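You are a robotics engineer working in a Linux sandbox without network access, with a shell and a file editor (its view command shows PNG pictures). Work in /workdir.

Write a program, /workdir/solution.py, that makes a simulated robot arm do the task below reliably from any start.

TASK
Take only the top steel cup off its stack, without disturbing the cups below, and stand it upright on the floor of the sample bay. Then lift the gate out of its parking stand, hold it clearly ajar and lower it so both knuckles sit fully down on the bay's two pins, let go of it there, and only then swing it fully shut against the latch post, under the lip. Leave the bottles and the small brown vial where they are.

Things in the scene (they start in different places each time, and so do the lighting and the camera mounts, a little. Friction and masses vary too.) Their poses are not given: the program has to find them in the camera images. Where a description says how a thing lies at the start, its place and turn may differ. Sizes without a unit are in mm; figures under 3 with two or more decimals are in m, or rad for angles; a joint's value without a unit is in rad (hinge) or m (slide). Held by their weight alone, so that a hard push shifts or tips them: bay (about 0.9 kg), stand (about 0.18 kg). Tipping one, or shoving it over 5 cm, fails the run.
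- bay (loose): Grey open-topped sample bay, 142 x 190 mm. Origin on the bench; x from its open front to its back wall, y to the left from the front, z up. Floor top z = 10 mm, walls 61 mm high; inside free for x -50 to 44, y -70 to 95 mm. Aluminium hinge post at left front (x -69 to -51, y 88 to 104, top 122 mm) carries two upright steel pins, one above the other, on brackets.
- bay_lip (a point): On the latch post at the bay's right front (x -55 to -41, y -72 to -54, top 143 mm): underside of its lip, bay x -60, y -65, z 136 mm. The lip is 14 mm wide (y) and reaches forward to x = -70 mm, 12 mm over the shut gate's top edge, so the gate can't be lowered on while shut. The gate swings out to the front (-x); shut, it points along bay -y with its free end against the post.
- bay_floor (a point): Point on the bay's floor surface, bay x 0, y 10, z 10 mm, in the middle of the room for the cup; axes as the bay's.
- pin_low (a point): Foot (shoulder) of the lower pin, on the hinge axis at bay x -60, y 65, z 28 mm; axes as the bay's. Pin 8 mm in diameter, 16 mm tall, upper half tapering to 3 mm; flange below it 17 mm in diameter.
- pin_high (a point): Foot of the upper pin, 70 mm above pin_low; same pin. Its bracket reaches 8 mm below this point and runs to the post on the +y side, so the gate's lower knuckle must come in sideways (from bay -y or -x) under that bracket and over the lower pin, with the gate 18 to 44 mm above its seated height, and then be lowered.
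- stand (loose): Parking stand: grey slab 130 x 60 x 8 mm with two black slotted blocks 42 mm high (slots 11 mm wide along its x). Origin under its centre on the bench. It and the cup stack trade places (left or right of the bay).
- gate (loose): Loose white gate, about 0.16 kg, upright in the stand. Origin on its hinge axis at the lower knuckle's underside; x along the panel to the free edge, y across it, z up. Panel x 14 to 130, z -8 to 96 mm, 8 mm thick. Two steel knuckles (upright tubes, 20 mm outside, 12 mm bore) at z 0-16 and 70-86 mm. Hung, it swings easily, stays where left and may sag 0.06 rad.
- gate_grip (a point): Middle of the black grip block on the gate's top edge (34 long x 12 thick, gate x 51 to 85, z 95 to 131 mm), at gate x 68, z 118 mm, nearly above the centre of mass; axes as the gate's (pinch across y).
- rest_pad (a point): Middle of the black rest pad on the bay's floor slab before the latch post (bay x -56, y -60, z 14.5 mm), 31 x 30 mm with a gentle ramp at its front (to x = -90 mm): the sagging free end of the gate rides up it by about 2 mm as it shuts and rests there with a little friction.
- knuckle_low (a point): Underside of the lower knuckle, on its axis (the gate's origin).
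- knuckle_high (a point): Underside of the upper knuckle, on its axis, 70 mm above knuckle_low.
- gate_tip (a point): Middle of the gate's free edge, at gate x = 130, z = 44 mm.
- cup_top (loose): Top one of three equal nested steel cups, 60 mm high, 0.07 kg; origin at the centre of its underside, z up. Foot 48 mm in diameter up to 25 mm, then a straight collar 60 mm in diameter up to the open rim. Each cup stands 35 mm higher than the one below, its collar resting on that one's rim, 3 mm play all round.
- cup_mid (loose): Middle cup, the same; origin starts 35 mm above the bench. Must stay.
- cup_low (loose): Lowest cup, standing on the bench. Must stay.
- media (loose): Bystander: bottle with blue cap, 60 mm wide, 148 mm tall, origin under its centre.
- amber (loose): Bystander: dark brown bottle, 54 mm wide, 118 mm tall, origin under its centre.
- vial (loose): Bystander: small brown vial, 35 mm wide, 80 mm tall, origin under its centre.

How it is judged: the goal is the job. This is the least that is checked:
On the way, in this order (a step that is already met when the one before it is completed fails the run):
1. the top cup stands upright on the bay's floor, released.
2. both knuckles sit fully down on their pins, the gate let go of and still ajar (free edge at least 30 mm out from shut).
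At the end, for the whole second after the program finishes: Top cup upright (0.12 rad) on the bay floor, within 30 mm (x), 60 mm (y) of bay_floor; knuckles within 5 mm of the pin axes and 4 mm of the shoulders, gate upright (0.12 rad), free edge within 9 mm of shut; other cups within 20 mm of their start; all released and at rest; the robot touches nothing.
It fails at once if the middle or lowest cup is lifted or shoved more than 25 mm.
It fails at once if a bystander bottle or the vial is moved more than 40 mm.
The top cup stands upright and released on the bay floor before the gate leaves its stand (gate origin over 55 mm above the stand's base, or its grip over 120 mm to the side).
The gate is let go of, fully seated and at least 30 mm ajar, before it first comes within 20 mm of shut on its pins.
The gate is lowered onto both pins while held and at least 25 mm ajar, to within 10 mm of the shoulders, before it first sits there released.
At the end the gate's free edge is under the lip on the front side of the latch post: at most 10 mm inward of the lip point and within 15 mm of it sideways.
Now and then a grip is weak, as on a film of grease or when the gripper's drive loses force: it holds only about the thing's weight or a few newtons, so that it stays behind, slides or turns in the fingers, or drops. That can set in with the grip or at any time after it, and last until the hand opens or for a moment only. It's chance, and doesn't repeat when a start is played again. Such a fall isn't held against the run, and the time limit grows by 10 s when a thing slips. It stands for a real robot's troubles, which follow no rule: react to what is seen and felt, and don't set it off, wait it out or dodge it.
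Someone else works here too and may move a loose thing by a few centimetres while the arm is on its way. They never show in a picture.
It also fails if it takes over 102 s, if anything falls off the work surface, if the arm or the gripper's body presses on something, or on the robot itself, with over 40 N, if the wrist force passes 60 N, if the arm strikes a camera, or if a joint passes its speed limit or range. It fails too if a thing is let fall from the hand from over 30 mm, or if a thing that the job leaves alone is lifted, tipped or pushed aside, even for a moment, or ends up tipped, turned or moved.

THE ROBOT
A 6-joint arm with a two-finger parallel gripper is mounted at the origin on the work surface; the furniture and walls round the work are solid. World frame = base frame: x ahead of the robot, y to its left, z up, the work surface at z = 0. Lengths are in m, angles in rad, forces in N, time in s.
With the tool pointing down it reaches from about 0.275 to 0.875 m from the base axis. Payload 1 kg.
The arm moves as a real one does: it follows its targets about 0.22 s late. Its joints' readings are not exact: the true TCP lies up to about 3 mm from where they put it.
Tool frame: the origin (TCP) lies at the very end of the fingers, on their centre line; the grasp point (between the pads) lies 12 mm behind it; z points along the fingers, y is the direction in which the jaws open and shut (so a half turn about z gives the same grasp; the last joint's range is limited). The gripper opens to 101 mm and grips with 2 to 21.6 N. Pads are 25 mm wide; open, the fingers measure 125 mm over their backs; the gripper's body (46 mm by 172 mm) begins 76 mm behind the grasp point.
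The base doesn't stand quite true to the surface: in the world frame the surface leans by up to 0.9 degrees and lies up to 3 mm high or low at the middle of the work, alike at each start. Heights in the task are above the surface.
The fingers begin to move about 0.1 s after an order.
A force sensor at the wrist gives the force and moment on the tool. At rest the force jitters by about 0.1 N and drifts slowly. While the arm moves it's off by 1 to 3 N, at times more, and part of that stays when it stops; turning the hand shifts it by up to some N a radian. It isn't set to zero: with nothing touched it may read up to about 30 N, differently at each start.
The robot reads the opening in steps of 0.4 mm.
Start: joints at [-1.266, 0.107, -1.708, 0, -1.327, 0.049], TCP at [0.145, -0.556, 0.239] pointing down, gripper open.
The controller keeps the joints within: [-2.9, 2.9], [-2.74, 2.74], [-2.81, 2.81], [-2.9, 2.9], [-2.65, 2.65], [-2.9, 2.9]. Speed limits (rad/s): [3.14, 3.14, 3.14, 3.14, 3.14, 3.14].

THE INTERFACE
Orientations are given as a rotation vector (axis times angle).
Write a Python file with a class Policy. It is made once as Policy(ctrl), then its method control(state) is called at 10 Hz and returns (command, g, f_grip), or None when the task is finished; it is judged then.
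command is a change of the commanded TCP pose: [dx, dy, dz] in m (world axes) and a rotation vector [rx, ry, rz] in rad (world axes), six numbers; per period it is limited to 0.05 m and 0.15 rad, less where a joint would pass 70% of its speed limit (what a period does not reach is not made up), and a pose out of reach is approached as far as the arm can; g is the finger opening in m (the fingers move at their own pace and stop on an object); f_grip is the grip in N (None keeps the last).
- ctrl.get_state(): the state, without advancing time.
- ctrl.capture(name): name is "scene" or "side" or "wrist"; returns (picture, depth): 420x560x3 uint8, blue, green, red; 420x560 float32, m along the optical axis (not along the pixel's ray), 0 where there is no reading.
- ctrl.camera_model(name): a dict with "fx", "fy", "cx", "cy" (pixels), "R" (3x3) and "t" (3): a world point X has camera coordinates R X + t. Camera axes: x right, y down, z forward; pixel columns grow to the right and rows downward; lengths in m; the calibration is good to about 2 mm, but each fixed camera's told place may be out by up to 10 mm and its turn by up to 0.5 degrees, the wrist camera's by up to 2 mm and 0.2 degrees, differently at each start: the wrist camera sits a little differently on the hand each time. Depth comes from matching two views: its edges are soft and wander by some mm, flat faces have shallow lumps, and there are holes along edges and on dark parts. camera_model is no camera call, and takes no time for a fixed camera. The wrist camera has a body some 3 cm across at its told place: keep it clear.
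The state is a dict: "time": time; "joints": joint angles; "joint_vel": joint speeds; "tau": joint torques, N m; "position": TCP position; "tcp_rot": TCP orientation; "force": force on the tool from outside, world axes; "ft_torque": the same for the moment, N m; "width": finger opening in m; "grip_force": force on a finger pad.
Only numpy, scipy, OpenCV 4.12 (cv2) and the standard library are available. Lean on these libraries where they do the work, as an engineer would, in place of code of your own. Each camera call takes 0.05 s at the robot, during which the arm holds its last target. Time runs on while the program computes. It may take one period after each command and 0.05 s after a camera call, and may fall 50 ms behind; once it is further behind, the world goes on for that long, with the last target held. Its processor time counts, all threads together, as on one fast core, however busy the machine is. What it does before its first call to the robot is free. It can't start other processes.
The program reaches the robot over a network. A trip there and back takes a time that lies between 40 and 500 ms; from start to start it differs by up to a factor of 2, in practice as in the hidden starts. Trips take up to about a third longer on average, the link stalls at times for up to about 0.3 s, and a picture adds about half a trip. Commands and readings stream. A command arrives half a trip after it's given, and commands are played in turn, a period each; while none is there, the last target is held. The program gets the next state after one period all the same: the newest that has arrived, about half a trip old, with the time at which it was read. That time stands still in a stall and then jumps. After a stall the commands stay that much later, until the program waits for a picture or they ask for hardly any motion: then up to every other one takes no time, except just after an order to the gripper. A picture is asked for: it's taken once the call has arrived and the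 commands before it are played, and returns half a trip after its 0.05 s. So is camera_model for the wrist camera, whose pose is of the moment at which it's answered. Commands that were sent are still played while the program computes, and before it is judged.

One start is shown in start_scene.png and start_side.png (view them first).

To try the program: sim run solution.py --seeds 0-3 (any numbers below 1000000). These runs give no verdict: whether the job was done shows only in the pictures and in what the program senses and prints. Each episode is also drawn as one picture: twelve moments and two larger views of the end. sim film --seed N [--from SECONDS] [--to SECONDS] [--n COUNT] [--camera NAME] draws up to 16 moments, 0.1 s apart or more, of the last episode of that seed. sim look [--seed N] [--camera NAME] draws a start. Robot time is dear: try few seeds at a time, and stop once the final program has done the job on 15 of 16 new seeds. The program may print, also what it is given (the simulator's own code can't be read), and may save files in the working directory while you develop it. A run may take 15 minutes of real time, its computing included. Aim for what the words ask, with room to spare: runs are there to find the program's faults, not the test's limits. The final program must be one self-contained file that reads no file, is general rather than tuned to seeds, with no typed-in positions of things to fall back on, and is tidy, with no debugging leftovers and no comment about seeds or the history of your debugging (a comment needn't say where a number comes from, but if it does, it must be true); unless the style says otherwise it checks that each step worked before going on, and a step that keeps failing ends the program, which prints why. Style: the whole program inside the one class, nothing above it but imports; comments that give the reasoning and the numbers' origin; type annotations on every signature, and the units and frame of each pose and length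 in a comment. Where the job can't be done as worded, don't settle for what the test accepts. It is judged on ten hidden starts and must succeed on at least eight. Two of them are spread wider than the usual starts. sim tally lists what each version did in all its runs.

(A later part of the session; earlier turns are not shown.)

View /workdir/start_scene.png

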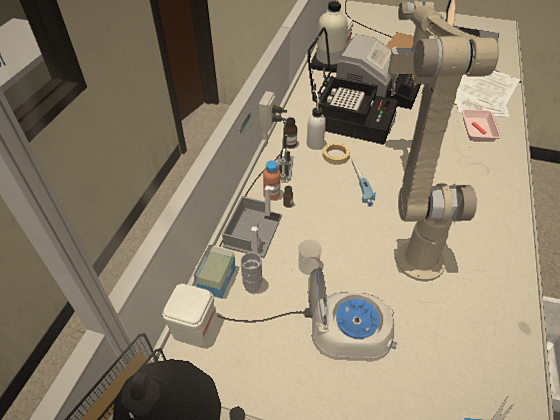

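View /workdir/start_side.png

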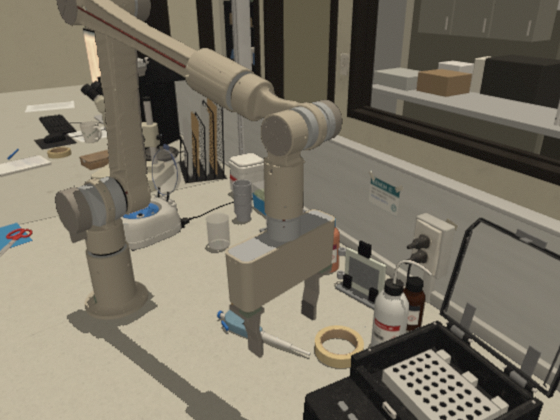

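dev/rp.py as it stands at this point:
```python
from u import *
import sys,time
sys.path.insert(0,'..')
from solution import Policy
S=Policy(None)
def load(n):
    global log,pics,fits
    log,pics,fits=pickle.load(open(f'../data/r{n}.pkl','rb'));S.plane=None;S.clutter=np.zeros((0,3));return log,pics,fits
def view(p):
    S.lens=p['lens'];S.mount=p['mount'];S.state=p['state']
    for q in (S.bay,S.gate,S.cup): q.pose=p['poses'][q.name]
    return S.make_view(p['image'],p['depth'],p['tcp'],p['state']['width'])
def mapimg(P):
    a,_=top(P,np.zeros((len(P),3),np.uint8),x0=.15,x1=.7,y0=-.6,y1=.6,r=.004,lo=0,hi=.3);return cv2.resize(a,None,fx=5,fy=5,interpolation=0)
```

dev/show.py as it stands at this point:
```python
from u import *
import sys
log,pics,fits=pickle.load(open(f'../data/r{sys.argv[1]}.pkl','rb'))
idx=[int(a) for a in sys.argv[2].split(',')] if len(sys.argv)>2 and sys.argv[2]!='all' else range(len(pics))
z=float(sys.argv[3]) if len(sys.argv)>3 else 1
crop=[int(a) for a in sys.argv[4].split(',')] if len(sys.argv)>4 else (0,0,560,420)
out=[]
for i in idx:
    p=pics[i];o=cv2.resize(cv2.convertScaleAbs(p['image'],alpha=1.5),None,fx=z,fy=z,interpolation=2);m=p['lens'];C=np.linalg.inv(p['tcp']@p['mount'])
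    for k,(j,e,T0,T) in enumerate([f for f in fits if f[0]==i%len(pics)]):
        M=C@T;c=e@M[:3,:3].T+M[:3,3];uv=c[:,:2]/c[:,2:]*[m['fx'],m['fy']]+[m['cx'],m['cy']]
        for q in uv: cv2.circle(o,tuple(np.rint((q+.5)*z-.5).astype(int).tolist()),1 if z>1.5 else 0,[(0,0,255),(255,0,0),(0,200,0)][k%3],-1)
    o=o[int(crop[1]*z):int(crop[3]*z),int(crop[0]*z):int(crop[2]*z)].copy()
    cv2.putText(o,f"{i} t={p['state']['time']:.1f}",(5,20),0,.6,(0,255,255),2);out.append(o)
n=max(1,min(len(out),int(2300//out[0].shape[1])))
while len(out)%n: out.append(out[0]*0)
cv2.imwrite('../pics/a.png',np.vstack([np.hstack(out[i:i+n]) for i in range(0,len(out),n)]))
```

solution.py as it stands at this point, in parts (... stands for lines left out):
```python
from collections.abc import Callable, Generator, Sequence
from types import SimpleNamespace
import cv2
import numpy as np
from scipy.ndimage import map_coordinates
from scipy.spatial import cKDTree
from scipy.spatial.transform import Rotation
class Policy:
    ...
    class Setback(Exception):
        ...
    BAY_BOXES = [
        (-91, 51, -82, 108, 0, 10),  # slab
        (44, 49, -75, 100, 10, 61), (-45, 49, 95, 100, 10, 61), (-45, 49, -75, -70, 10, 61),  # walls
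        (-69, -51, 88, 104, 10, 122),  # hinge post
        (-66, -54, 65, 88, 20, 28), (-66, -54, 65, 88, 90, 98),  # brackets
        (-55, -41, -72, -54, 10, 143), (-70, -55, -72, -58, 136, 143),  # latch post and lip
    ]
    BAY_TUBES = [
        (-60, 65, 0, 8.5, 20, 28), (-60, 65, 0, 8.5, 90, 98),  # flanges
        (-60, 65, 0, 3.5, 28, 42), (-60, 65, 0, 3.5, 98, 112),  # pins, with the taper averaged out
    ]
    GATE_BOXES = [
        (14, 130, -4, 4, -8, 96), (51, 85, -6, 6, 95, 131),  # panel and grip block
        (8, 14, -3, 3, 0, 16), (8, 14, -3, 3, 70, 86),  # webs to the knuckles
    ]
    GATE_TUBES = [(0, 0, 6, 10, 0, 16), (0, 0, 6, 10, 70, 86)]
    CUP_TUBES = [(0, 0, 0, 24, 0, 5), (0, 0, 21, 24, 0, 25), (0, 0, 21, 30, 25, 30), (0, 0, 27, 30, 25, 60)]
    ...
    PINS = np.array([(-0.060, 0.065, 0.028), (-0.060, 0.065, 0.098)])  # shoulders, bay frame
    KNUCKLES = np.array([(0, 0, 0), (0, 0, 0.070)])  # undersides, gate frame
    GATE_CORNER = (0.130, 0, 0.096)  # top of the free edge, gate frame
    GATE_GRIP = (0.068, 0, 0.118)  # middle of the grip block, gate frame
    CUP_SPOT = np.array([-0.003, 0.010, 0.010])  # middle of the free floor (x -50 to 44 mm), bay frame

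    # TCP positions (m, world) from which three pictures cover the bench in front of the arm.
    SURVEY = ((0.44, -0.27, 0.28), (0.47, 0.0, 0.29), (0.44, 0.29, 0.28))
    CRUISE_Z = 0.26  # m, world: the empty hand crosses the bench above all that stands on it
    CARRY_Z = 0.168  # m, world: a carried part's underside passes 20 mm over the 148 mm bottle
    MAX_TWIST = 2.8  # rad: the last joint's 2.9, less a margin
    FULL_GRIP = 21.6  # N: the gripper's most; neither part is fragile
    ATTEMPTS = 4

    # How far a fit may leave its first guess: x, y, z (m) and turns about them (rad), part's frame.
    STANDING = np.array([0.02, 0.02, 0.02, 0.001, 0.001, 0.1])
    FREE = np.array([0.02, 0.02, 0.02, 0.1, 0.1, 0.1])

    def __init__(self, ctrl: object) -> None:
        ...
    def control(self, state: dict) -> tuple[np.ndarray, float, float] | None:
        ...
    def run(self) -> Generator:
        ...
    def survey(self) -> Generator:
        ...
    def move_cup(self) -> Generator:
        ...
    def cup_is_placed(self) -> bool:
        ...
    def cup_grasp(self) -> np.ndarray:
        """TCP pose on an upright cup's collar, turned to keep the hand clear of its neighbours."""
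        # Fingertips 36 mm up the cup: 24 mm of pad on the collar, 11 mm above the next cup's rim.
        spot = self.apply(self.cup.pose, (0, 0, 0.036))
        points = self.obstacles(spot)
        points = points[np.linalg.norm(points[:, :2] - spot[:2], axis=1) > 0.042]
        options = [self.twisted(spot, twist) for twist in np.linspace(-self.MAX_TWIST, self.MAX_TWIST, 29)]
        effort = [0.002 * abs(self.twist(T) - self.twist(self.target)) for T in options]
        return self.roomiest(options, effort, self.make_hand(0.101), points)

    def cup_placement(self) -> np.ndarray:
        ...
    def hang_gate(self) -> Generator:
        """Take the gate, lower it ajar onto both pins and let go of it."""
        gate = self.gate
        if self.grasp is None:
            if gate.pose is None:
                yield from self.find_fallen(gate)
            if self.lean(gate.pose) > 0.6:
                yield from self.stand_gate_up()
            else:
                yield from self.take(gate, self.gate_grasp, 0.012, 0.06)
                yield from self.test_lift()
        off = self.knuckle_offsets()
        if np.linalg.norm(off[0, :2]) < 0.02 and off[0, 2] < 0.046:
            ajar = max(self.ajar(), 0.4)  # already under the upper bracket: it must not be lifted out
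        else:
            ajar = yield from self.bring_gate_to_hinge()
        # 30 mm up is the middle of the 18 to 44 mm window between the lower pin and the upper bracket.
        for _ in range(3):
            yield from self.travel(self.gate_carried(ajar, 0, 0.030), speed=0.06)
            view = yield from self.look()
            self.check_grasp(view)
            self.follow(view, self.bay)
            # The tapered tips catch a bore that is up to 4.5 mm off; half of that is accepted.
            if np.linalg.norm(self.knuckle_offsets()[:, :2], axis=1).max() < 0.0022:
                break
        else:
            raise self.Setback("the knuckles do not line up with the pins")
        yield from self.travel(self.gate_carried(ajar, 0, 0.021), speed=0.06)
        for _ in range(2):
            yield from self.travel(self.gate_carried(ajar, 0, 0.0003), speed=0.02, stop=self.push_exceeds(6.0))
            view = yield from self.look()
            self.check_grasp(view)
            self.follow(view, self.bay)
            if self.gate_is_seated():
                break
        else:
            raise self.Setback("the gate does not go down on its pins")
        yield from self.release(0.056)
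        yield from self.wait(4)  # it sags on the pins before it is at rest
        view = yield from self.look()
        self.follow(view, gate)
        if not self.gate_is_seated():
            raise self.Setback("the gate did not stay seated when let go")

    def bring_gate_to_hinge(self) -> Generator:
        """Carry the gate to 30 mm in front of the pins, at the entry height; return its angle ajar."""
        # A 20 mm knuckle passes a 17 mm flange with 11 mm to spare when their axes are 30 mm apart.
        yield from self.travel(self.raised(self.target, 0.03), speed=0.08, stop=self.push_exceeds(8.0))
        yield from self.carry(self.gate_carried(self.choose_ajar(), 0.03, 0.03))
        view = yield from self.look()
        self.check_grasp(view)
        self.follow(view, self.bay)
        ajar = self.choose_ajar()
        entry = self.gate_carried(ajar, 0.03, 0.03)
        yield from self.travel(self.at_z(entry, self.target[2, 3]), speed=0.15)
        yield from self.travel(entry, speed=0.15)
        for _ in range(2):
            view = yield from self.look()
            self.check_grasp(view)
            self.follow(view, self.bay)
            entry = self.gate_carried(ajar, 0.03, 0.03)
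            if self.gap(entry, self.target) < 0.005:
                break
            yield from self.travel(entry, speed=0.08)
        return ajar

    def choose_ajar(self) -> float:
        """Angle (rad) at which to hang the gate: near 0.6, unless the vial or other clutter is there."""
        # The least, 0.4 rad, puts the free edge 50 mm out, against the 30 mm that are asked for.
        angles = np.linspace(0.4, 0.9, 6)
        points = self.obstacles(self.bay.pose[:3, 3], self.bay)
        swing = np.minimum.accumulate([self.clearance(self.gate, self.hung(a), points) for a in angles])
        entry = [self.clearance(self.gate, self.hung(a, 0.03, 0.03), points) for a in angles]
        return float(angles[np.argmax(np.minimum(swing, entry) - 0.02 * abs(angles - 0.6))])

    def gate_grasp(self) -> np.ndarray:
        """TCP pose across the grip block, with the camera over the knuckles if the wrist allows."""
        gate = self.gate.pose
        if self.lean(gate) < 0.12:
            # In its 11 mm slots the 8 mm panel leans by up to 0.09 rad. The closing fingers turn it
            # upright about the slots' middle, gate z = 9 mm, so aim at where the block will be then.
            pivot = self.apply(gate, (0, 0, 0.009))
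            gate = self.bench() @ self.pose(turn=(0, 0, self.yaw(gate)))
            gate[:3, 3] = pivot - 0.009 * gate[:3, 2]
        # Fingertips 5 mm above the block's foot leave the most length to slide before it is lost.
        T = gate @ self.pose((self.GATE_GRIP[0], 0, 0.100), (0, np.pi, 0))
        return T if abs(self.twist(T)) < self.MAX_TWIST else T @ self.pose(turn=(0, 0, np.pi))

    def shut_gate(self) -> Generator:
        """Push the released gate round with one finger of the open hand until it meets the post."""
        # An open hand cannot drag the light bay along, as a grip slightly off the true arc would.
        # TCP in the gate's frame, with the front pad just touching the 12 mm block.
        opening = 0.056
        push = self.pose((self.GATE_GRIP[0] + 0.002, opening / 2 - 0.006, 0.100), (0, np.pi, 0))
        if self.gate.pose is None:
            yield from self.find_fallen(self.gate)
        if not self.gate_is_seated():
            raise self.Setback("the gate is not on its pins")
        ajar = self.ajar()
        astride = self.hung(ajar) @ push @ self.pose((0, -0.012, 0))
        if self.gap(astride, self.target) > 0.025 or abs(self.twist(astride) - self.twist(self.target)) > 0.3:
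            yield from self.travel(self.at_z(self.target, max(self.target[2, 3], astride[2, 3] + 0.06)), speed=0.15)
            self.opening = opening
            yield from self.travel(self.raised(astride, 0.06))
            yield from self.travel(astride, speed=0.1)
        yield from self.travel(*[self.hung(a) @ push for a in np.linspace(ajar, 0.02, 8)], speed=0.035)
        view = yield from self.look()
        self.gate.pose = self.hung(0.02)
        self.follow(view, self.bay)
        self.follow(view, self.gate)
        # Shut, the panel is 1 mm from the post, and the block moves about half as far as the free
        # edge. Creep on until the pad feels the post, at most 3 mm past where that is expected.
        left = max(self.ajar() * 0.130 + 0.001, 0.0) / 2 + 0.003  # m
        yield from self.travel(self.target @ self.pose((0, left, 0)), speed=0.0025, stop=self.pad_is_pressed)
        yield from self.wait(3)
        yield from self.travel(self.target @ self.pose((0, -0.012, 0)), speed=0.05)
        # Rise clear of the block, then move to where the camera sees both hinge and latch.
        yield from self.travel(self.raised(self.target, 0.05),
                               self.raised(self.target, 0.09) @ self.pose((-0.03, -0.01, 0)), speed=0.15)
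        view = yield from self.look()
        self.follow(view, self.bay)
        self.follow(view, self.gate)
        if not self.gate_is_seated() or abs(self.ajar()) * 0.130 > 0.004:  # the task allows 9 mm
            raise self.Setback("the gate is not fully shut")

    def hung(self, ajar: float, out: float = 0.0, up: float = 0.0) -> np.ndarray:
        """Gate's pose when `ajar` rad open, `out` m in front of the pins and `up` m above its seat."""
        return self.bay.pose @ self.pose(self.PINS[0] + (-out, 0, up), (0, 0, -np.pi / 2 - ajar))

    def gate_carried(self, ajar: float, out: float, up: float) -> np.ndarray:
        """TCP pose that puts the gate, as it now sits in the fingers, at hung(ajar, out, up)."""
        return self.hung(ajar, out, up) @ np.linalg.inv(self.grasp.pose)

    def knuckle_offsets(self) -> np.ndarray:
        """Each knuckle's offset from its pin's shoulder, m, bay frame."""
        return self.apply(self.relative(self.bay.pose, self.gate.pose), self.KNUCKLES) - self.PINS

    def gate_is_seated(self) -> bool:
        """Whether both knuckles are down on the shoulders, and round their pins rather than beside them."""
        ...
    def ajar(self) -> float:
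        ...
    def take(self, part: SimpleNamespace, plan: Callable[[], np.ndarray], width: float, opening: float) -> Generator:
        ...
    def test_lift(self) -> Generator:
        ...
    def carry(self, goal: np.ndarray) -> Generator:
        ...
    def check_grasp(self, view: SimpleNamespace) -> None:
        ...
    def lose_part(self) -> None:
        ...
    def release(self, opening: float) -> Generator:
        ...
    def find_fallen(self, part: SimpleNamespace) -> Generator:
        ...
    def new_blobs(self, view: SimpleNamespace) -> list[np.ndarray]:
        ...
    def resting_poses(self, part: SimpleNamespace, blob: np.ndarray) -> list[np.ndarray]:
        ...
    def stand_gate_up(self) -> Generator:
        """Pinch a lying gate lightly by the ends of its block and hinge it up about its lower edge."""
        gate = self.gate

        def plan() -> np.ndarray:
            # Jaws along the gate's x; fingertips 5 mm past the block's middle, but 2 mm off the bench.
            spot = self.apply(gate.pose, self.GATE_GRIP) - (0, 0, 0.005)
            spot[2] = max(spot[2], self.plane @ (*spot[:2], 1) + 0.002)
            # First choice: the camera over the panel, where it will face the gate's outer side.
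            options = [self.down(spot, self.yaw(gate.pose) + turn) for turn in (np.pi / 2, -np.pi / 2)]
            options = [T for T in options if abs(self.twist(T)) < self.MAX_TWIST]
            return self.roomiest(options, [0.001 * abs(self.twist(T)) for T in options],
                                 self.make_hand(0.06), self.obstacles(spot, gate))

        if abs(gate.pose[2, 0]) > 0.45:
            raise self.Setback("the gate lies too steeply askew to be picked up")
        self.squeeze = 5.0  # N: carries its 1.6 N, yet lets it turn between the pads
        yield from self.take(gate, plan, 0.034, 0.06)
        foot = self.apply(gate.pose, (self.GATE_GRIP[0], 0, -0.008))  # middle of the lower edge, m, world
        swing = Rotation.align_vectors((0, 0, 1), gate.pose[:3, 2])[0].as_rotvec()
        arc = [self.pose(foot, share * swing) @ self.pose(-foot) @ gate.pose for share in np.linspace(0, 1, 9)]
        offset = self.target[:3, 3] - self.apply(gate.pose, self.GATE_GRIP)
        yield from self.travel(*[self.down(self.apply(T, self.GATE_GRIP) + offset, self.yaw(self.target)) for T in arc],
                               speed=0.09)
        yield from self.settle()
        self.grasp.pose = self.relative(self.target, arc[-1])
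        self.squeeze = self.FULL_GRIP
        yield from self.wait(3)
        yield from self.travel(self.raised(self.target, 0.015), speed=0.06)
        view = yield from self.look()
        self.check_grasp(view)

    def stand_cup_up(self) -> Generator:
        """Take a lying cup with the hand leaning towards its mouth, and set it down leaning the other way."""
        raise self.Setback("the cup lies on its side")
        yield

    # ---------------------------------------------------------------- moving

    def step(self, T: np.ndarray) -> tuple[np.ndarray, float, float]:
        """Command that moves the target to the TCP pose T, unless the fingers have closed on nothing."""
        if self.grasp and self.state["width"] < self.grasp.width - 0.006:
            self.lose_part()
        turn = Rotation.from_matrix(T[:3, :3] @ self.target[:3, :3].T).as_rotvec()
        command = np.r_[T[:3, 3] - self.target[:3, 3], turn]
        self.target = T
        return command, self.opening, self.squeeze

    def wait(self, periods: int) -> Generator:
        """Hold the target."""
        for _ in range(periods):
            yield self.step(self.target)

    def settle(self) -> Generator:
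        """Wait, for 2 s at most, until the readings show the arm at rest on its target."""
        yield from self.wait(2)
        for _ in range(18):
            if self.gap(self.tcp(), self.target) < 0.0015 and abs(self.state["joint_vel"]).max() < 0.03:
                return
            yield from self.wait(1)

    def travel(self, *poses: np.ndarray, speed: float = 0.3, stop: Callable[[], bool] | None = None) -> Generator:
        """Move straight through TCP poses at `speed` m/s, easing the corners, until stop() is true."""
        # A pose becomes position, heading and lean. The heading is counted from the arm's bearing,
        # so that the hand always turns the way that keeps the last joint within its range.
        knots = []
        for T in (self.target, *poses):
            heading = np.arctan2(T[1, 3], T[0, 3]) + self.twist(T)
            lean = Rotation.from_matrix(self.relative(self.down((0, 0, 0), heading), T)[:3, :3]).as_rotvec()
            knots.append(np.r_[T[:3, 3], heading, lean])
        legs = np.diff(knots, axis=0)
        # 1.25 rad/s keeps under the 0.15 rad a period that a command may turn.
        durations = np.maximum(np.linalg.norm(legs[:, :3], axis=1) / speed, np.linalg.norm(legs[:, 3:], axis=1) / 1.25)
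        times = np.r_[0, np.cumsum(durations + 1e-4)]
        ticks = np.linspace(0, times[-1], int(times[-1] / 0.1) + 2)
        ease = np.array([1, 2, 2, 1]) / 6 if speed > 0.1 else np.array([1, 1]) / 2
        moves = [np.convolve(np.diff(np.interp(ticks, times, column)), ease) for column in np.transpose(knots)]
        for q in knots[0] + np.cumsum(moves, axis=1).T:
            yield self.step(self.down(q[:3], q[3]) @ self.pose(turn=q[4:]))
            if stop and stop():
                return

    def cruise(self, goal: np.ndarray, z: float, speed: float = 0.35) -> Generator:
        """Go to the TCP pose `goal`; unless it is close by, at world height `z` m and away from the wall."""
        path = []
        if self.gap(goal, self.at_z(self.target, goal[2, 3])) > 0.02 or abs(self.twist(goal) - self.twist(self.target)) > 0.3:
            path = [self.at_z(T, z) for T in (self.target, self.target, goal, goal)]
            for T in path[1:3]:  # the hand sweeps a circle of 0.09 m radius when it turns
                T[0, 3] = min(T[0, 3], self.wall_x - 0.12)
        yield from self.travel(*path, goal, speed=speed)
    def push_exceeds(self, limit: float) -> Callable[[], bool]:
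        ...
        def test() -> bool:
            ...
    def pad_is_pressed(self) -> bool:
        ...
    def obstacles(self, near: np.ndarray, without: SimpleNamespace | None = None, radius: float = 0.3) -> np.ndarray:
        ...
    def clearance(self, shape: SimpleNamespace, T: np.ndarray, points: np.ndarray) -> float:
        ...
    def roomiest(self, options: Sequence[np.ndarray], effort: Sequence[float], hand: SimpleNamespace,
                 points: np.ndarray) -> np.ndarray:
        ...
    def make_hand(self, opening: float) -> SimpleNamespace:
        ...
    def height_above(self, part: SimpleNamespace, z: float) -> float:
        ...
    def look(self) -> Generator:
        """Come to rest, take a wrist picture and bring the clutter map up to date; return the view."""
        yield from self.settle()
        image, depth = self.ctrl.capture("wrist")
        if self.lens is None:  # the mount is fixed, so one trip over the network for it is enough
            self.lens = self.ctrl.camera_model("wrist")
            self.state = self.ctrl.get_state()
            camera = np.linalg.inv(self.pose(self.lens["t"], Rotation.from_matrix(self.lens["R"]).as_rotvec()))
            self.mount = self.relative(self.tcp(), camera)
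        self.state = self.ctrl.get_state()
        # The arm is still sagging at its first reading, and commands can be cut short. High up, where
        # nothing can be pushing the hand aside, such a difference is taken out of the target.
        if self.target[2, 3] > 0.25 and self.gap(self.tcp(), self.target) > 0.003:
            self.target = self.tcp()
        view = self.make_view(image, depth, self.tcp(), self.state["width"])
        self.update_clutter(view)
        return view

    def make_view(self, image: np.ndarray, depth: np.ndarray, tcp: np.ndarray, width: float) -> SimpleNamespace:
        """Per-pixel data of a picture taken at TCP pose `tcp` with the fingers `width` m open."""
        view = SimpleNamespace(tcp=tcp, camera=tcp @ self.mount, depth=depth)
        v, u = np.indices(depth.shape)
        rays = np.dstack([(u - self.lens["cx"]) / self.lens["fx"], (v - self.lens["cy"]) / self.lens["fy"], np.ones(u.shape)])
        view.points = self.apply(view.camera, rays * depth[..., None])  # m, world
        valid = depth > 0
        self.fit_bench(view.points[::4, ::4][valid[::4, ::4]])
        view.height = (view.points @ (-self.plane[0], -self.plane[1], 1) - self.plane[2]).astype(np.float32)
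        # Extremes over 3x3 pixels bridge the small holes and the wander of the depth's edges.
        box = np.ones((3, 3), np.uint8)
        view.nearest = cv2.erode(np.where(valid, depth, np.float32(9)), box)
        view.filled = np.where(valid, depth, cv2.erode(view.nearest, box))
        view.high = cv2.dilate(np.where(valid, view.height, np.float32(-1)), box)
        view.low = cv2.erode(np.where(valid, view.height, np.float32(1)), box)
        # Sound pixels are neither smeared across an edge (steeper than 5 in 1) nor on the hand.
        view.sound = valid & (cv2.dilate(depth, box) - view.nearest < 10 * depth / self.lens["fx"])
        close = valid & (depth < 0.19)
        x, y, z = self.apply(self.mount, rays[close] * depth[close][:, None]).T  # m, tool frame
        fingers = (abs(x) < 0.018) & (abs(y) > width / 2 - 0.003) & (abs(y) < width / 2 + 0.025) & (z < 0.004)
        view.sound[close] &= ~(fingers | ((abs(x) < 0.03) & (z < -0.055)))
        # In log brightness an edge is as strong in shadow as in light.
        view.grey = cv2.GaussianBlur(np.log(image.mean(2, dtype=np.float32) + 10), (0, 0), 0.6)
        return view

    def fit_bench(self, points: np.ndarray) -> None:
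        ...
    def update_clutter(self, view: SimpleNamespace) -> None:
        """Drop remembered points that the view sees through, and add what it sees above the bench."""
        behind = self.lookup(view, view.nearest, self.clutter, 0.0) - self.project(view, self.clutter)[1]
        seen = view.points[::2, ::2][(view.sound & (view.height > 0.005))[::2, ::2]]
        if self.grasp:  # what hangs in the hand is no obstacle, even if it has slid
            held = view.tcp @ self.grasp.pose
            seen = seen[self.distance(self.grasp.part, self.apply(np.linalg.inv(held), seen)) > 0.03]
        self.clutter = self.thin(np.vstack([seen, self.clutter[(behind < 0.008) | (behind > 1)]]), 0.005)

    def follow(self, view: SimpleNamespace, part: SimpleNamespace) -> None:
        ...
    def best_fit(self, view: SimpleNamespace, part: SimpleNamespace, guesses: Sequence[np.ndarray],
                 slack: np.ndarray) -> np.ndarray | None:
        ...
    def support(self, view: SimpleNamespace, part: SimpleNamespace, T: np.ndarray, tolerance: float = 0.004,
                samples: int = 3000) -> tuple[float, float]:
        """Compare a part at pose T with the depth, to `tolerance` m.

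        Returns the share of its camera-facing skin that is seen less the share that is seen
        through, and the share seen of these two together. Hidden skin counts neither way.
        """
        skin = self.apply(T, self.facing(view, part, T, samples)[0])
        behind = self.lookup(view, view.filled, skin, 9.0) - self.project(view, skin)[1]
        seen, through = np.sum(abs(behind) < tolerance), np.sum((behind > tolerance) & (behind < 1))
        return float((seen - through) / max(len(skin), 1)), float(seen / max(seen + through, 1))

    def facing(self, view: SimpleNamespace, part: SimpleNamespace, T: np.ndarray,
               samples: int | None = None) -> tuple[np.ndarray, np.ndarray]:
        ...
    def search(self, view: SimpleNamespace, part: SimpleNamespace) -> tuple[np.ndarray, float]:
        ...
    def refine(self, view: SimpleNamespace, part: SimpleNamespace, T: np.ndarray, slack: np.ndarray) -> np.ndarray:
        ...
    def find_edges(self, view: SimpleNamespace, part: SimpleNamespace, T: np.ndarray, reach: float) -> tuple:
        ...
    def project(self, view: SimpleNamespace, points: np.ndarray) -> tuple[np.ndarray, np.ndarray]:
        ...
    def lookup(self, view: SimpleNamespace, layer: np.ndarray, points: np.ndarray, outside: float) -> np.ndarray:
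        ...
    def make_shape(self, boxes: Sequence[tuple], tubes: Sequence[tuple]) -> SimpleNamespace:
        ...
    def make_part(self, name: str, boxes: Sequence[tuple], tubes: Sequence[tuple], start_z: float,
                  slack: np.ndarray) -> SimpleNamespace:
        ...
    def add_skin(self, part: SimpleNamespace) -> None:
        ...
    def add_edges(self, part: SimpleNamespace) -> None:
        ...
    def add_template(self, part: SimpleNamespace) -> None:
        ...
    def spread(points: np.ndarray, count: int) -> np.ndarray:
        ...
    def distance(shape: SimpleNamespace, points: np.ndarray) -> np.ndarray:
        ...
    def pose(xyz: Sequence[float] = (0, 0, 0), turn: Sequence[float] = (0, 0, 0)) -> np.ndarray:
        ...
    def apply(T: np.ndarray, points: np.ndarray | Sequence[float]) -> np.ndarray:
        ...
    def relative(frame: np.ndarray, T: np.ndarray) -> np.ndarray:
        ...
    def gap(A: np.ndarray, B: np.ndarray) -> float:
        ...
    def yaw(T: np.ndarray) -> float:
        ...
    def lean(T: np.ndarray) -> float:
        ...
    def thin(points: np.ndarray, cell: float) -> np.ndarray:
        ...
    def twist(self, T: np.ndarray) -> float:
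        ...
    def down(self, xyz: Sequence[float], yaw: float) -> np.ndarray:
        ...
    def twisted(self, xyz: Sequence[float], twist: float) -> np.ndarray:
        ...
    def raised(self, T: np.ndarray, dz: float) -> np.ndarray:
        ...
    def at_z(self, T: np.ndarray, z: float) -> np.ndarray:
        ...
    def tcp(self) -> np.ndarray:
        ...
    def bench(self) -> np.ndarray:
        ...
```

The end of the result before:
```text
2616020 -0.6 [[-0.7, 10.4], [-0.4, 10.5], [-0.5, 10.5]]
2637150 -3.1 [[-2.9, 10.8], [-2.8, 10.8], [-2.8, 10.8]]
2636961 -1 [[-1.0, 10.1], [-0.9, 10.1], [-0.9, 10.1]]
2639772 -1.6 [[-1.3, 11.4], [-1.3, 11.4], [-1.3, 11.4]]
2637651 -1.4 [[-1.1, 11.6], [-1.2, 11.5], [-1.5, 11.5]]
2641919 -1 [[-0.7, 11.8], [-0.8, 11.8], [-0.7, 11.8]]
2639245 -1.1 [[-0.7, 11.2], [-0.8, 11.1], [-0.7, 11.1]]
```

```bash
cd /workdir/dev; cat > a11.py <<'E'
from rp import *
import glob
for n in sys.argv[1:] or [f[9:-4] for f in sorted(glob.glob('../data/r[0-9]*.pkl'))]:
    log,pics,fits=load(n);p=pics[1];p['poses']=dict(bay=None,gate=None,cup=None);v=view(p)
    T=S.refine(v,S.bay,S.search(v,S.bay)[0],S.STANDING)
    q=S.apply(np.linalg.inv(T),v.points[v.sound&(abs(v.height-.079)<.004)])-S.PINS[0]
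    q=q[(q[:,1]<-.03)&(q[:,1]>-.27)&(q[:,0]<-.02)&(q[:,0]>-.2)]
    if len(q)<5: print(n,'none');continue
    c=np.median(q,0);print(n,T[:2,3].round(3),round(S.yaw(T),2),len(q),(c[:2]*1e3).round(),'r',round(np.hypot(*c[:2])*1e3),'ang',round(np.arctan2(-c[0],-c[1]),2))
E
python3 a11.py; python3 show.py 2689359 22,23,24,25,26,27 1.3
```

View /workdir/pics/a.png

```text
2616020 [0.581 0.024] 0.02 197 [ -76. -250.] r 262 ang 0.29
2636961 [ 0.563 -0.011] -0.14 248 [ -33. -225.] r 228 ang 0.14
2637150 [ 0.545 -0.035] 0.17 420 [ -68. -127.] r 144 ang 0.49
2637651 none
2639245 [0.542 0.024] -0.03 229 [ -39. -259.] r 262 ang 0.15
2639772 [0.536 0.003] 0.05 255 [ -64. -202.] r 211 ang 0.31
2641919 none
2687526 none
2689359 [ 0.545 -0.035] 0.17 459 [ -68. -127.] r 144 ang 0.49
```

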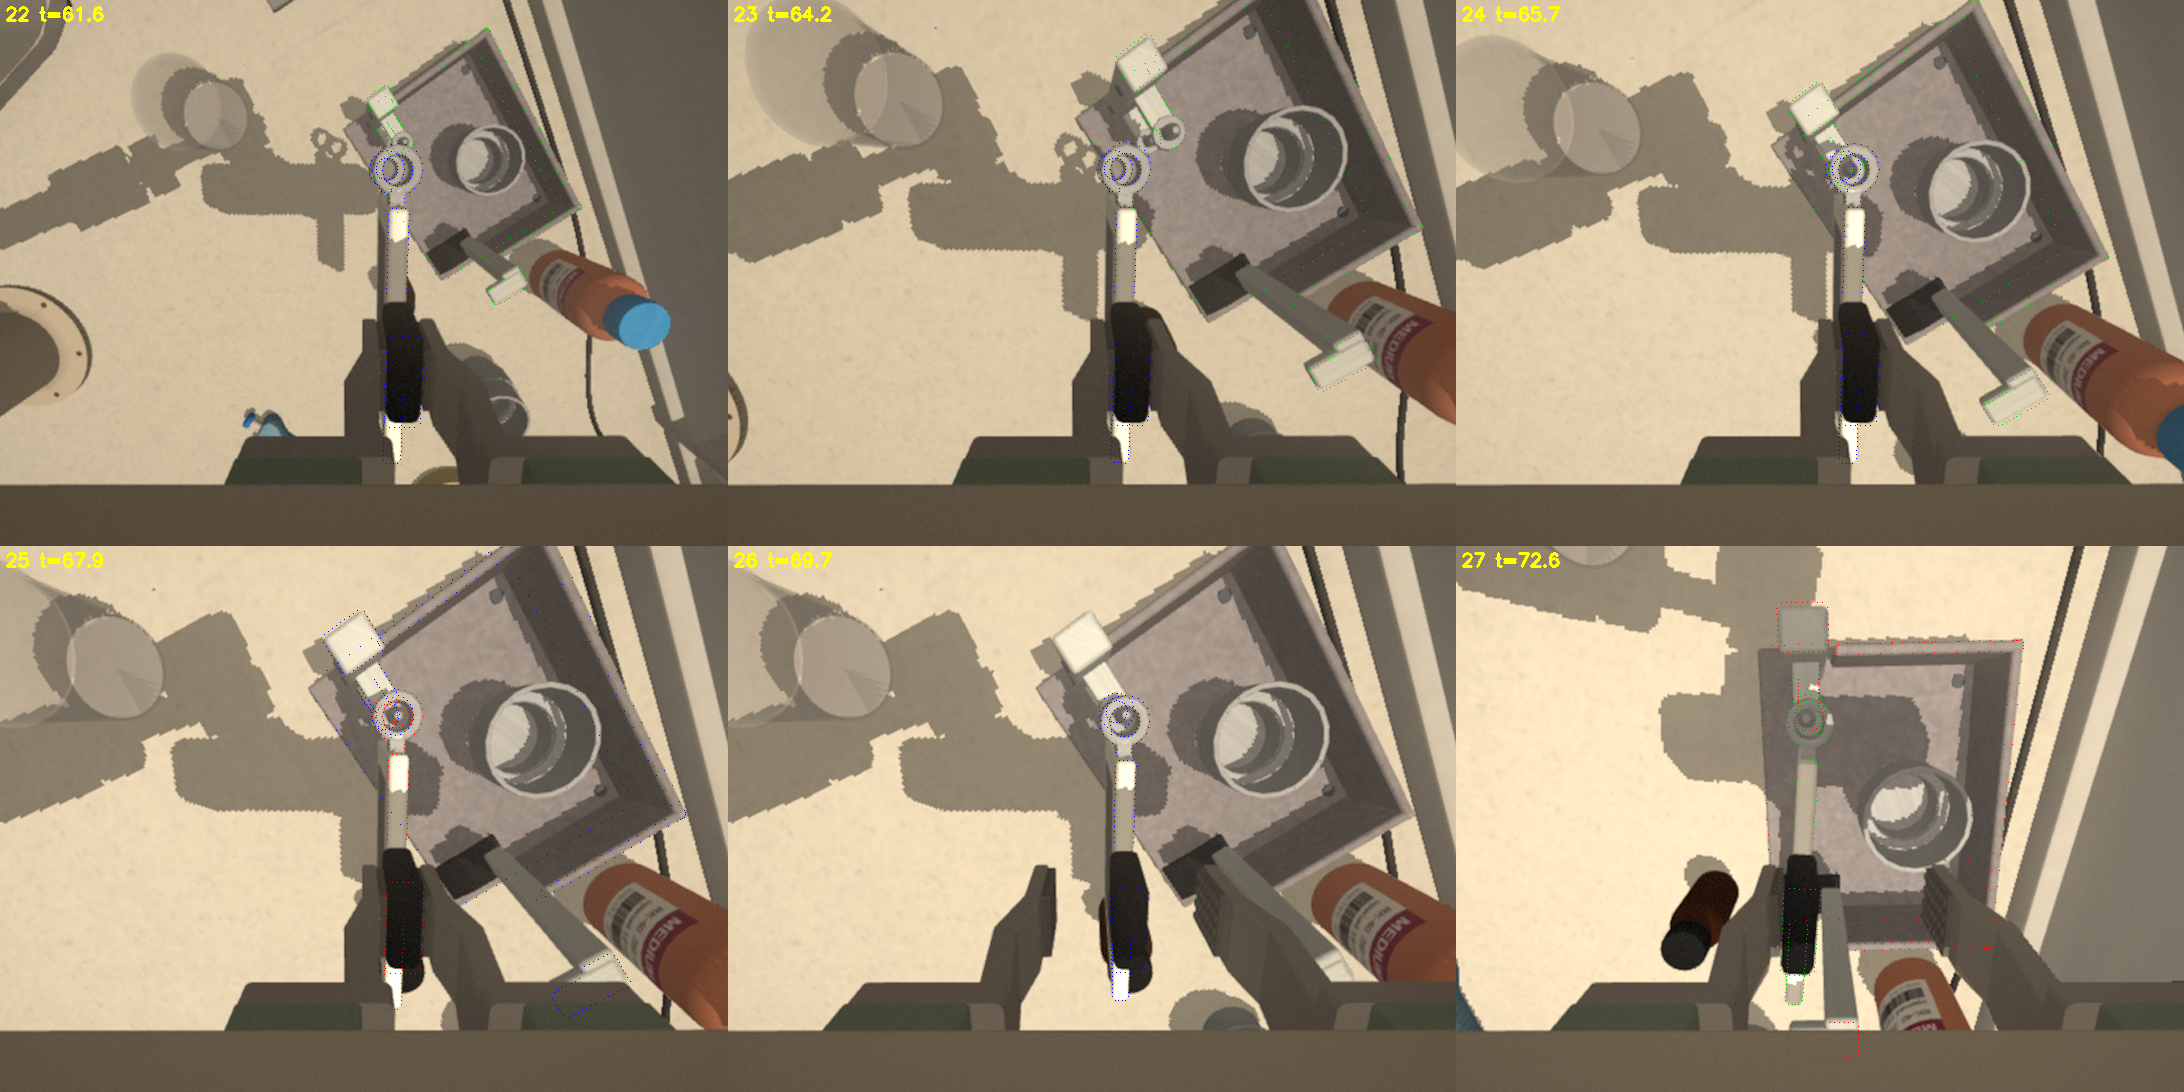

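```bash
cd /workdir; python3 - <<'E'
s=open('solution.py').read()
def rep(a,b,n=1):
    global s
    assert s.count(a)==n,(a,s.count(a)); s=s.replace(a,b)
def between(a,b,new):
    global s
    i=s.index(a);j=s.index(b,i);s=s[:i]+new+s[j:]
rep('''    FULL_GRIP =''','''    ENTRY_UP = 0.030  # m: middle of the 18 to 44 mm window between the lower pin and the upper bracket
    LEAST_AJAR = 0.28  # rad: the free edge 36 mm out, against the 30 mm that are asked for
    FULL_GRIP =''')
rep('''            ajar = max(self.ajar(), 0.4)  # already''','''            ajar = max(self.ajar(), self.LEAST_AJAR)  # already''')
rep('''        # 30 mm up is the middle of the 18 to 44 mm window between the lower pin and the upper bracket.
''','')
rep("self.gate_carried(ajar, 0, 0.030)","self.gate_carried(self.hung(ajar, (0, 0, self.ENTRY_UP)))")
rep("        yield from self.travel(self.gate_carried(ajar, 0, 0.021), speed=0.06)\n","        yield from self.travel(self.gate_carried(self.hung(ajar, (0, 0, 0.021))), speed=0.06)\n")
rep("            yield from self.travel(self.gate_carried(ajar, 0, 0.0003), speed=0.02, stop=self.push_exceeds(6.0))","            seat = self.gate_carried(self.hung(ajar, (0, 0, 0.0003)))\n            yield from self.travel(seat, speed=0.02, stop=self.push_exceeds(6.0))")
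between('    def bring_gate_to_hinge','    def gate_grasp','''    def bring_gate_to_hinge(self) -> Generator:
        """Carry the gate to beside the pins, at the entry height; return the angle (rad) to hang it at."""
        yield from self.travel(self.raised(self.target, 0.03), speed=0.08, stop=self.push_exceeds(8.0))
        yield from self.carry(self.gate_carried(self.hung(*self.plan_entry()[1])))
        view = yield from self.look()
        self.check_grasp(view)
        self.follow(view, self.bay)
        ajar, entry = self.plan_entry()
        goal = self.gate_carried(self.hung(*entry))
        yield from self.travel(self.at_z(goal, self.target[2, 3]), speed=0.15)
        for _ in range(3):
            yield from self.travel(goal, speed=0.15)
            view = yield from self.look()
            self.check_grasp(view)
            self.follow(view, self.bay)
            goal = self.gate_carried(self.hung(*entry))
            if self.gap(goal, self.target) < 0.005:
                return ajar
        raise self.Setback("the gate does not keep its place beside the pins")

    def plan_entry(self) -> tuple[float, tuple[float, np.ndarray]]:
        """Choose the angle (rad) to hang the gate at, and the arguments of hung() to come in from.

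        The vial may stand within the gate's swing. Every choice is rated by its least clearance on
        the way down, sideways in and round to shut; 0.55 rad, straight from the front, is preferred.
        """
        outline = self.make_shape([(-10, 130, -4, 4, -8, 300)], [])  # drawn upwards to cover its descent
        others = self.obstacles(self.apply(self.bay.pose, self.PINS[0]), self.bay, 0.2)
        others = others[others[:, 2] > 0.015]  # the seated gate passes 20 mm above the bench
        lip = self.apply(self.bay.pose, self.bay.edge[self.bay.edge[:, 2] > 0.14])
        points = np.vstack([others, lip])
        plans, swing = [], np.inf
        for ajar in (self.LEAST_AJAR, 0.33, 0.39, 0.47, 0.55):
            swing = min(swing, self.clearance(outline, self.hung(ajar), others))
            for side in (0.0, np.pi / 4, np.pi / 2):  # from the bay's -x round to its -y
                # A 20 mm knuckle passes a 17 mm flange with 11 mm to spare when their axes are 30 mm apart.
                way = -0.03 * np.array([np.cos(side), np.sin(side), 0])
                for turn in (0.0, -0.2):
                    room = min(self.clearance(outline, self.hung(ajar + s * turn, s * way + (0, 0, self.ENTRY_UP)), points)
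                               for s in (0, 0.5, 1))
                    rating = min(room, swing) + 0.02 * ajar - 0.001 * side + 0.005 * turn
                    plans.append((rating, ajar, (ajar + turn, way + (0, 0, self.ENTRY_UP))))
        return plans[int(np.argmax([plan[0] for plan in plans]))][1:]

''')
between('    def hung(self','    def knuckle_offsets','''    def hung(self, ajar: float, offset: Sequence[float] = (0, 0, 0)) -> np.ndarray:
        """The gate's pose when `ajar` rad open and `offset` (m, bay frame) away from its seat."""
        return self.bay.pose @ self.pose(self.PINS[0] + offset, (0, 0, -np.pi / 2 - ajar))

    def gate_carried(self, pose: np.ndarray) -> np.ndarray:
        """TCP pose that puts the gate, as it now sits in the fingers, at `pose`."""
        return pose @ np.linalg.inv(self.grasp.pose)

''')
between('''        # Shut, the panel is 1 mm from the post''','''        yield from self.wait(3)
        yield from self.travel(self.target @ self.pose((0, -0.012''','''        # Shut, the panel is 1 mm from the post, and the block moves about half as far as the free edge.
        # From just short of there, creep on until the pad feels the post, but 4 mm at most.
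        left = max(self.ajar() * 0.130 + 0.001, 0.0) / 2  # m
        yield from self.travel(self.target @ self.pose((0, left - 0.001, 0)), speed=0.02)
        yield from self.travel(self.target @ self.pose((0, 0.004, 0)), speed=0.0025, stop=self.pad_is_pressed)
''')
between('    def stand_cup_up','    # ---------------------------------------------------------------- moving','''    def stand_cup_up(self) -> Generator:
        """Take a lying cup with the hand leaning towards its mouth, and set it down leaning the other way."""
        cup = self.cup
        hand = self.make_hand(0.101)

        def plan() -> np.ndarray:
            spot = self.apply(cup.pose, (0, 0, 0.042))  # middle of the collar, m, world
            along = self.pose(spot, (0, 0, np.arctan2(cup.pose[1, 2], cup.pose[0, 2])))
            choices = [(along @ self.pose(turn=(0, tip + np.pi, 0)) @ self.pose((0, 0, 0.012), (0, 0, flip)), tip)
                       for tip in (0.7, 0.45, 0.2) for flip in (0, np.pi)]
            choices = [(T, tip) for T, tip in choices if self.within_reach(T)]
            effort = [0.002 * abs(self.twist(T) - self.twist(self.target)) - 0.02 * tip for T, tip in choices]
            return self.roomiest([T for T, _ in choices], effort, hand, self.obstacles(spot, cup))

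        if self.lean(cup.pose) > 2.2:
            raise self.Setback("the cup stands on its head, which one turn of the hand cannot undo")
        yield from self.take(cup, plan, 0.060, 0.101)
        start = cup.pose[:3, 3]
        points = self.obstacles(start, cup, 0.5)
        points = points[points[:, 2] > 0.012]
        spots = start + np.mgrid[-0.18:0.19:0.06, -0.18:0.19:0.06, 0:1].reshape(3, -1).T
        room = cKDTree(points[:, :2]).query(spots[:, :2])[0]
        room[(spots[:, 0] > self.wall_x - 0.12) | (np.linalg.norm(spots[:, :2], axis=1) < 0.35)] = 0
        options, effort = [], []
        for spot in spots[np.argsort(np.linalg.norm(spots - start, axis=1) - 4 * np.minimum(room, 0.08))[:4]]:
            for twist in np.linspace(-2, 2, 11):
                for tip in (-0.95, -0.7, 0.7, 0.95):
                    T = self.twisted(spot, twist) @ self.pose(turn=(0, tip, 0))
                    # Its weight rights the cup from a lean of up to 0.65 rad (foot 48 mm, middle 30 mm up).
                    lean = self.lean(T @ self.grasp.pose)
                    if lean < 0.45 and self.within_reach(T):
                        low = self.apply(T @ self.grasp.pose, cup.skin[:3000])[:, 2].min()
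                        options.append(self.raised(T, self.plane @ (*spot[:2], 1) - low))
                        effort.append(0.02 * lean + 0.002 * abs(twist - self.twist(self.target)))
        goal = self.roomiest(options, effort, hand, points)
        yield from self.carry(goal)
        yield from self.travel(self.raised(goal, 0.02), speed=0.15)
        view = yield from self.look()
        self.check_grasp(view)
        goal = self.raised(self.target, 0.001 - self.height_above(cup, self.plane @ (*cup.pose[:2, 3], 1)))
        yield from self.travel(goal, speed=0.04)
        yield from self.release(0.101)
        yield from self.travel(self.target @ self.pose((0, 0, -0.07)), speed=0.15)
        cup.pose = self.bench() @ self.pose((*cup.pose[:2, 3], 0))

    def within_reach(self, T: np.ndarray) -> bool:
        """Whether the wrist can give a leaning TCP pose without nearing its singularity or its range."""
        # Leaning back towards the base lines the hand up with the forearm; leaning to the side uses
        # up about as much of the last joint's range as the lean itself.
        outward = T[:2, 2] @ T[:2, 3] / np.linalg.norm(T[:2, 3])
        return bool(outward < 0.3 and abs(self.twist(T)) + np.pi - self.lean(T) < self.MAX_TWIST)

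''')
# calibration, masks, support
rep('''            self.mount = self.relative(self.tcp(), camera)
''','''            self.mount = self.relative(self.tcp(), camera)
            self.centre_mount(depth)
''')
rep('''    def make_view(self''','''    def centre_mount(self, depth: np.ndarray) -> None:
        """Take out the mount's sideways error: the two fingers must lie evenly about the tool's axis."""
        close = (depth > 0) & (depth < 0.19)
        x, y, z = self.apply(self.mount, self.rays(depth)[close] * depth[close][:, None]).T  # m, tool frame
        y = y[(abs(x - 0.010) < 0.004) & (abs(z + 0.035) < 0.025)]  # the fingers' sides that face the camera
        self.mount[1, 3] -= np.mean([np.percentile(side, (10, 90)) for side in (y[y > 0], y[y < 0])])

    def rays(self, depth: np.ndarray) -> np.ndarray:
        """Each pixel's ray to a depth of 1 m, camera frame."""
        v, u = np.indices(depth.shape)
        return np.dstack([(u - self.lens["cx"]) / self.lens["fx"], (v - self.lens["cy"]) / self.lens["fy"], np.ones(u.shape)])

    def make_view(self''')
rep('''        v, u = np.indices(depth.shape)
        rays = np.dstack([(u - self.lens["cx"]) / self.lens["fx"], (v - self.lens["cy"]) / self.lens["fy"], np.ones(u.shape)])
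        view.points = self.apply(view.camera, rays * depth[..., None])  # m, world
''','''        view.points = self.apply(view.camera, self.rays(depth) * depth[..., None])  # m, world
''')
rep("self.apply(self.mount, rays[close] * depth[close][:, None]).T  # m, tool frame\n        fingers","self.apply(np.linalg.inv(tcp), view.points[close]).T  # m, tool frame\n        fingers")
rep('''        behind = self.lookup(view, view.nearest, self.clutter, 0.0) - self.project(view, self.clutter)[1]
        seen = view.points[::2, ::2][(view.sound & (view.height > 0.005))[::2, ::2]]
''','''        behind = self.lookup(view, view.nearest, self.clutter, 9.0) - self.project(view, self.clutter)[1]
        seen = view.points[::2, ::2][(view.sound & (view.height > 0.005))[::2, ::2]]
        x, y, z = self.apply(np.linalg.inv(view.tcp), seen).T  # m, tool frame
        seen = seen[(abs(x) > 0.03) | (abs(y) > 0.09) | (z > 0.01)]  # leave out what the hand's mask missed
''')
rep('''        behind = self.lookup(view, view.filled, skin, 9.0) - self.project(view, skin)[1]
        seen, through = np.sum(abs(behind) < tolerance), np.sum((behind > tolerance) & (behind < 1))
''','''        z = self.project(view, skin)[1]
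        seen = np.sum(abs(self.lookup(view, view.filled, skin, 9.0) - z) < tolerance)
        behind = self.lookup(view, view.nearest, skin, 9.0) - z
        through = np.sum((behind > tolerance) & (behind < 1))
''')
rep("        effort = [0.002 * abs(self.twist(T) - self.twist(self.target)) for T in options]\n        return self.roomiest(options, effort, self.make_hand(0.101), points)","        effort = [0.015 * min(abs(self.twist(T) - self.twist(self.target)), 1.0) for T in options]\n        return self.roomiest(options, effort, self.make_hand(0.101), points)")
rep("self.clearance(self.gate","self.clearance(self.gate",0)
open('solution.py','w').write(s)
w=open('dev/wrap.txt').read()
i=w.index('    def choose_ajar');j=w.index('    def gate_grasp')
w=w[:i]+'''    def plan_entry(self):
        r=super().plan_entry(); p=self.obstacles(self.bay.pose[:3,3], self.bay); p=p[p[:,2]>.015]; self.note('entry',r,round(self.clearance(self.gate,self.hung(r[0]),p),3),round(self.clearance(self.gate,self.hung(*r[1]),p),3)); return r
'''+w[j:]
open('dev/wrap.txt','w').write(w)
E
cat > dev/a12.py <<'E'
from rp import *
log,pics,fits=load(sys.argv[1])
for i,e,T0,T in fits:
    v=view(pics[i]);part=[q for q in (S.bay,S.gate,S.cup) if len(q.edge)==len(e)][0]
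    print(i,part.name,np.round(S.support(v,part,T),2),[np.round(S.support(v,part,T@S.pose(d)),2).tolist() for d in [(.006,0,0),(0,.006,0),(0,0,.006),(0,0,-.006),(0,.02,0)]])
E
cd dev; python3 a12.py 2687526
```

```text
3 cup [0.79 0.97] [[0.13, 0.6], [-0.25, 0.34], [0.08, 0.55], [0.5, 0.98], [-0.67, 0.1]]
4 cup [0.75 0.96] [[0.13, 0.61], [-0.21, 0.36], [0.27, 0.67], [0.55, 0.97], [-0.6, 0.1]]
5 cup [0.75 0.96] [[0.13, 0.61], [-0.23, 0.35], [0.27, 0.67], [0.52, 0.93], [-0.65, 0.08]]
5 bay [0.54 0.99] [[0.39, 0.91], [0.44, 0.96], [-0.17, 0.34], [0.14, 0.96], [0.33, 0.85]]
6 cup [0.78 0.97] [[0.16, 0.64], [-0.21, 0.36], [0.28, 0.68], [0.55, 0.96], [-0.65, 0.08]]
7 bay [0.71 0.99] [[0.45, 0.9], [0.58, 0.97], [0.02, 0.52], [0.31, 0.99], [0.45, 0.88]]
7 cup [0.75 0.96] [[0.21, 0.67], [-0.17, 0.39], [-0.03, 0.48], [0.43, 1.0], [-0.43, 0.22]]
8 gate [0.56 0.89] [[0.3, 0.76], [-0.15, 0.4], [-0.54, 0.13], [0.12, 0.79], [-0.95, 0.0]]
8 gate [0.56 0.89] [[0.3, 0.76], [-0.15, 0.4], [-0.54, 0.13], [0.12, 0.79], [-0.95, 0.0]]
9 gate [0.55 0.93] [[0.31, 0.83], [-0.11, 0.43], [-0.26, 0.3], [0.16, 0.8], [-0.72, 0.0]]
9 gate [0.55 0.93] [[0.31, 0.83], [-0.11, 0.43], [-0.26, 0.3], [0.16, 0.8], [-0.72, 0.0]]
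10 gate [0.5 0.9] [[0.25, 0.78], [-0.14, 0.4], [-0.26, 0.29], [0.16, 0.76], [-0.71, 0.0]]
10 gate [0.5 0.9] [[0.25, 0.78], [-0.14, 0.4], [-0.26, 0.29], [0.16, 0.76], [-0.71, 0.0]]
10 bay [0.69 1.  ] [[0.43, 0.92], [0.44, 0.81], [0.11, 0.59], [0.3, 0.99], [0.31, 0.72]]
11 gate [0.55 0.92] [[0.23, 0.77], [-0.09, 0.44], [-0.23, 0.33], [0.15, 0.75], [-0.72, 0.02]]
11 gate [0.55 0.92] [[0.23, 0.77], [-0.09, 0.44], [-0.23, 0.33], [0.15, 0.75], [-0.72, 0.02]]
11 bay [0.7 1. ] [[0.43, 0.91], [0.45, 0.81], [0.07, 0.55], [0.3, 1.0], [0.33, 0.74]]
12 gate [0.49 0.89] [[0.29, 0.81], [-0.08, 0.44], [-0.28, 0.27], [0.17, 0.76], [-0.71, 0.0]]
12 gate [0.49 0.89] [[0.29, 0.81], [-0.08, 0.44], [-0.28, 0.27], [0.17, 0.76], [-0.71, 0.0]]
12 bay [0.66 1.  ] [[0.39, 0.92], [0.41, 0.8], [0.09, 0.57], [0.31, 1.0], [0.31, 0.73]]
13 gate [0.52 0.9 ] [[0.28, 0.83], [-0.09, 0.44], [-0.26, 0.28], [0.14, 0.73], [-0.7, 0.01]]
13 bay [0.64 1.  ] [[0.39, 0.92], [0.42, 0.81], [0.08, 0.56], [0.3, 1.0], [0.33, 0.75]]
14 gate [0.53 0.9 ] [[0.25, 0.74], [-0.08, 0.44], [-0.4, 0.22], [0.13, 0.72], [-0.96, 0.0]]
14 gate [0.53 0.9 ] [[0.25, 0.74], [-0.08, 0.44], [-0.4, 0.22], [0.13, 0.72], [-0.96, 0.0]]
15 bay [0.58 1.  ] [[0.34, 0.9], [0.41, 0.84], [0.02, 0.52], [0.26, 1.0], [0.33, 0.77]]
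15 gate [0.55 0.91] [[0.27, 0.78], [-0.09, 0.43], [-0.33, 0.25], [0.13, 0.74], [-0.86, 0.03]]
15 gate [0.55 0.91] [[0.27, 0.78], [-0.09, 0.43], [-0.33, 0.25], [0.13, 0.74], [-0.86, 0.03]]
16 bay [0.67 1.  ] [[0.41, 0.91], [0.45, 0.82], [0.09, 0.57], [0.31, 1.0], [0.4, 0.8]]
16 gate [0.55 0.93] [[0.38, 0.82], [-0.05, 0.46], [-0.61, 0.06], [0.12, 0.94], [-0.84, 0.03]]
16 gate [0.55 0.93] [[0.38, 0.82], [-0.05, 0.46], [-0.61, 0.06], [0.12, 0.94], [-0.84, 0.03]]
```

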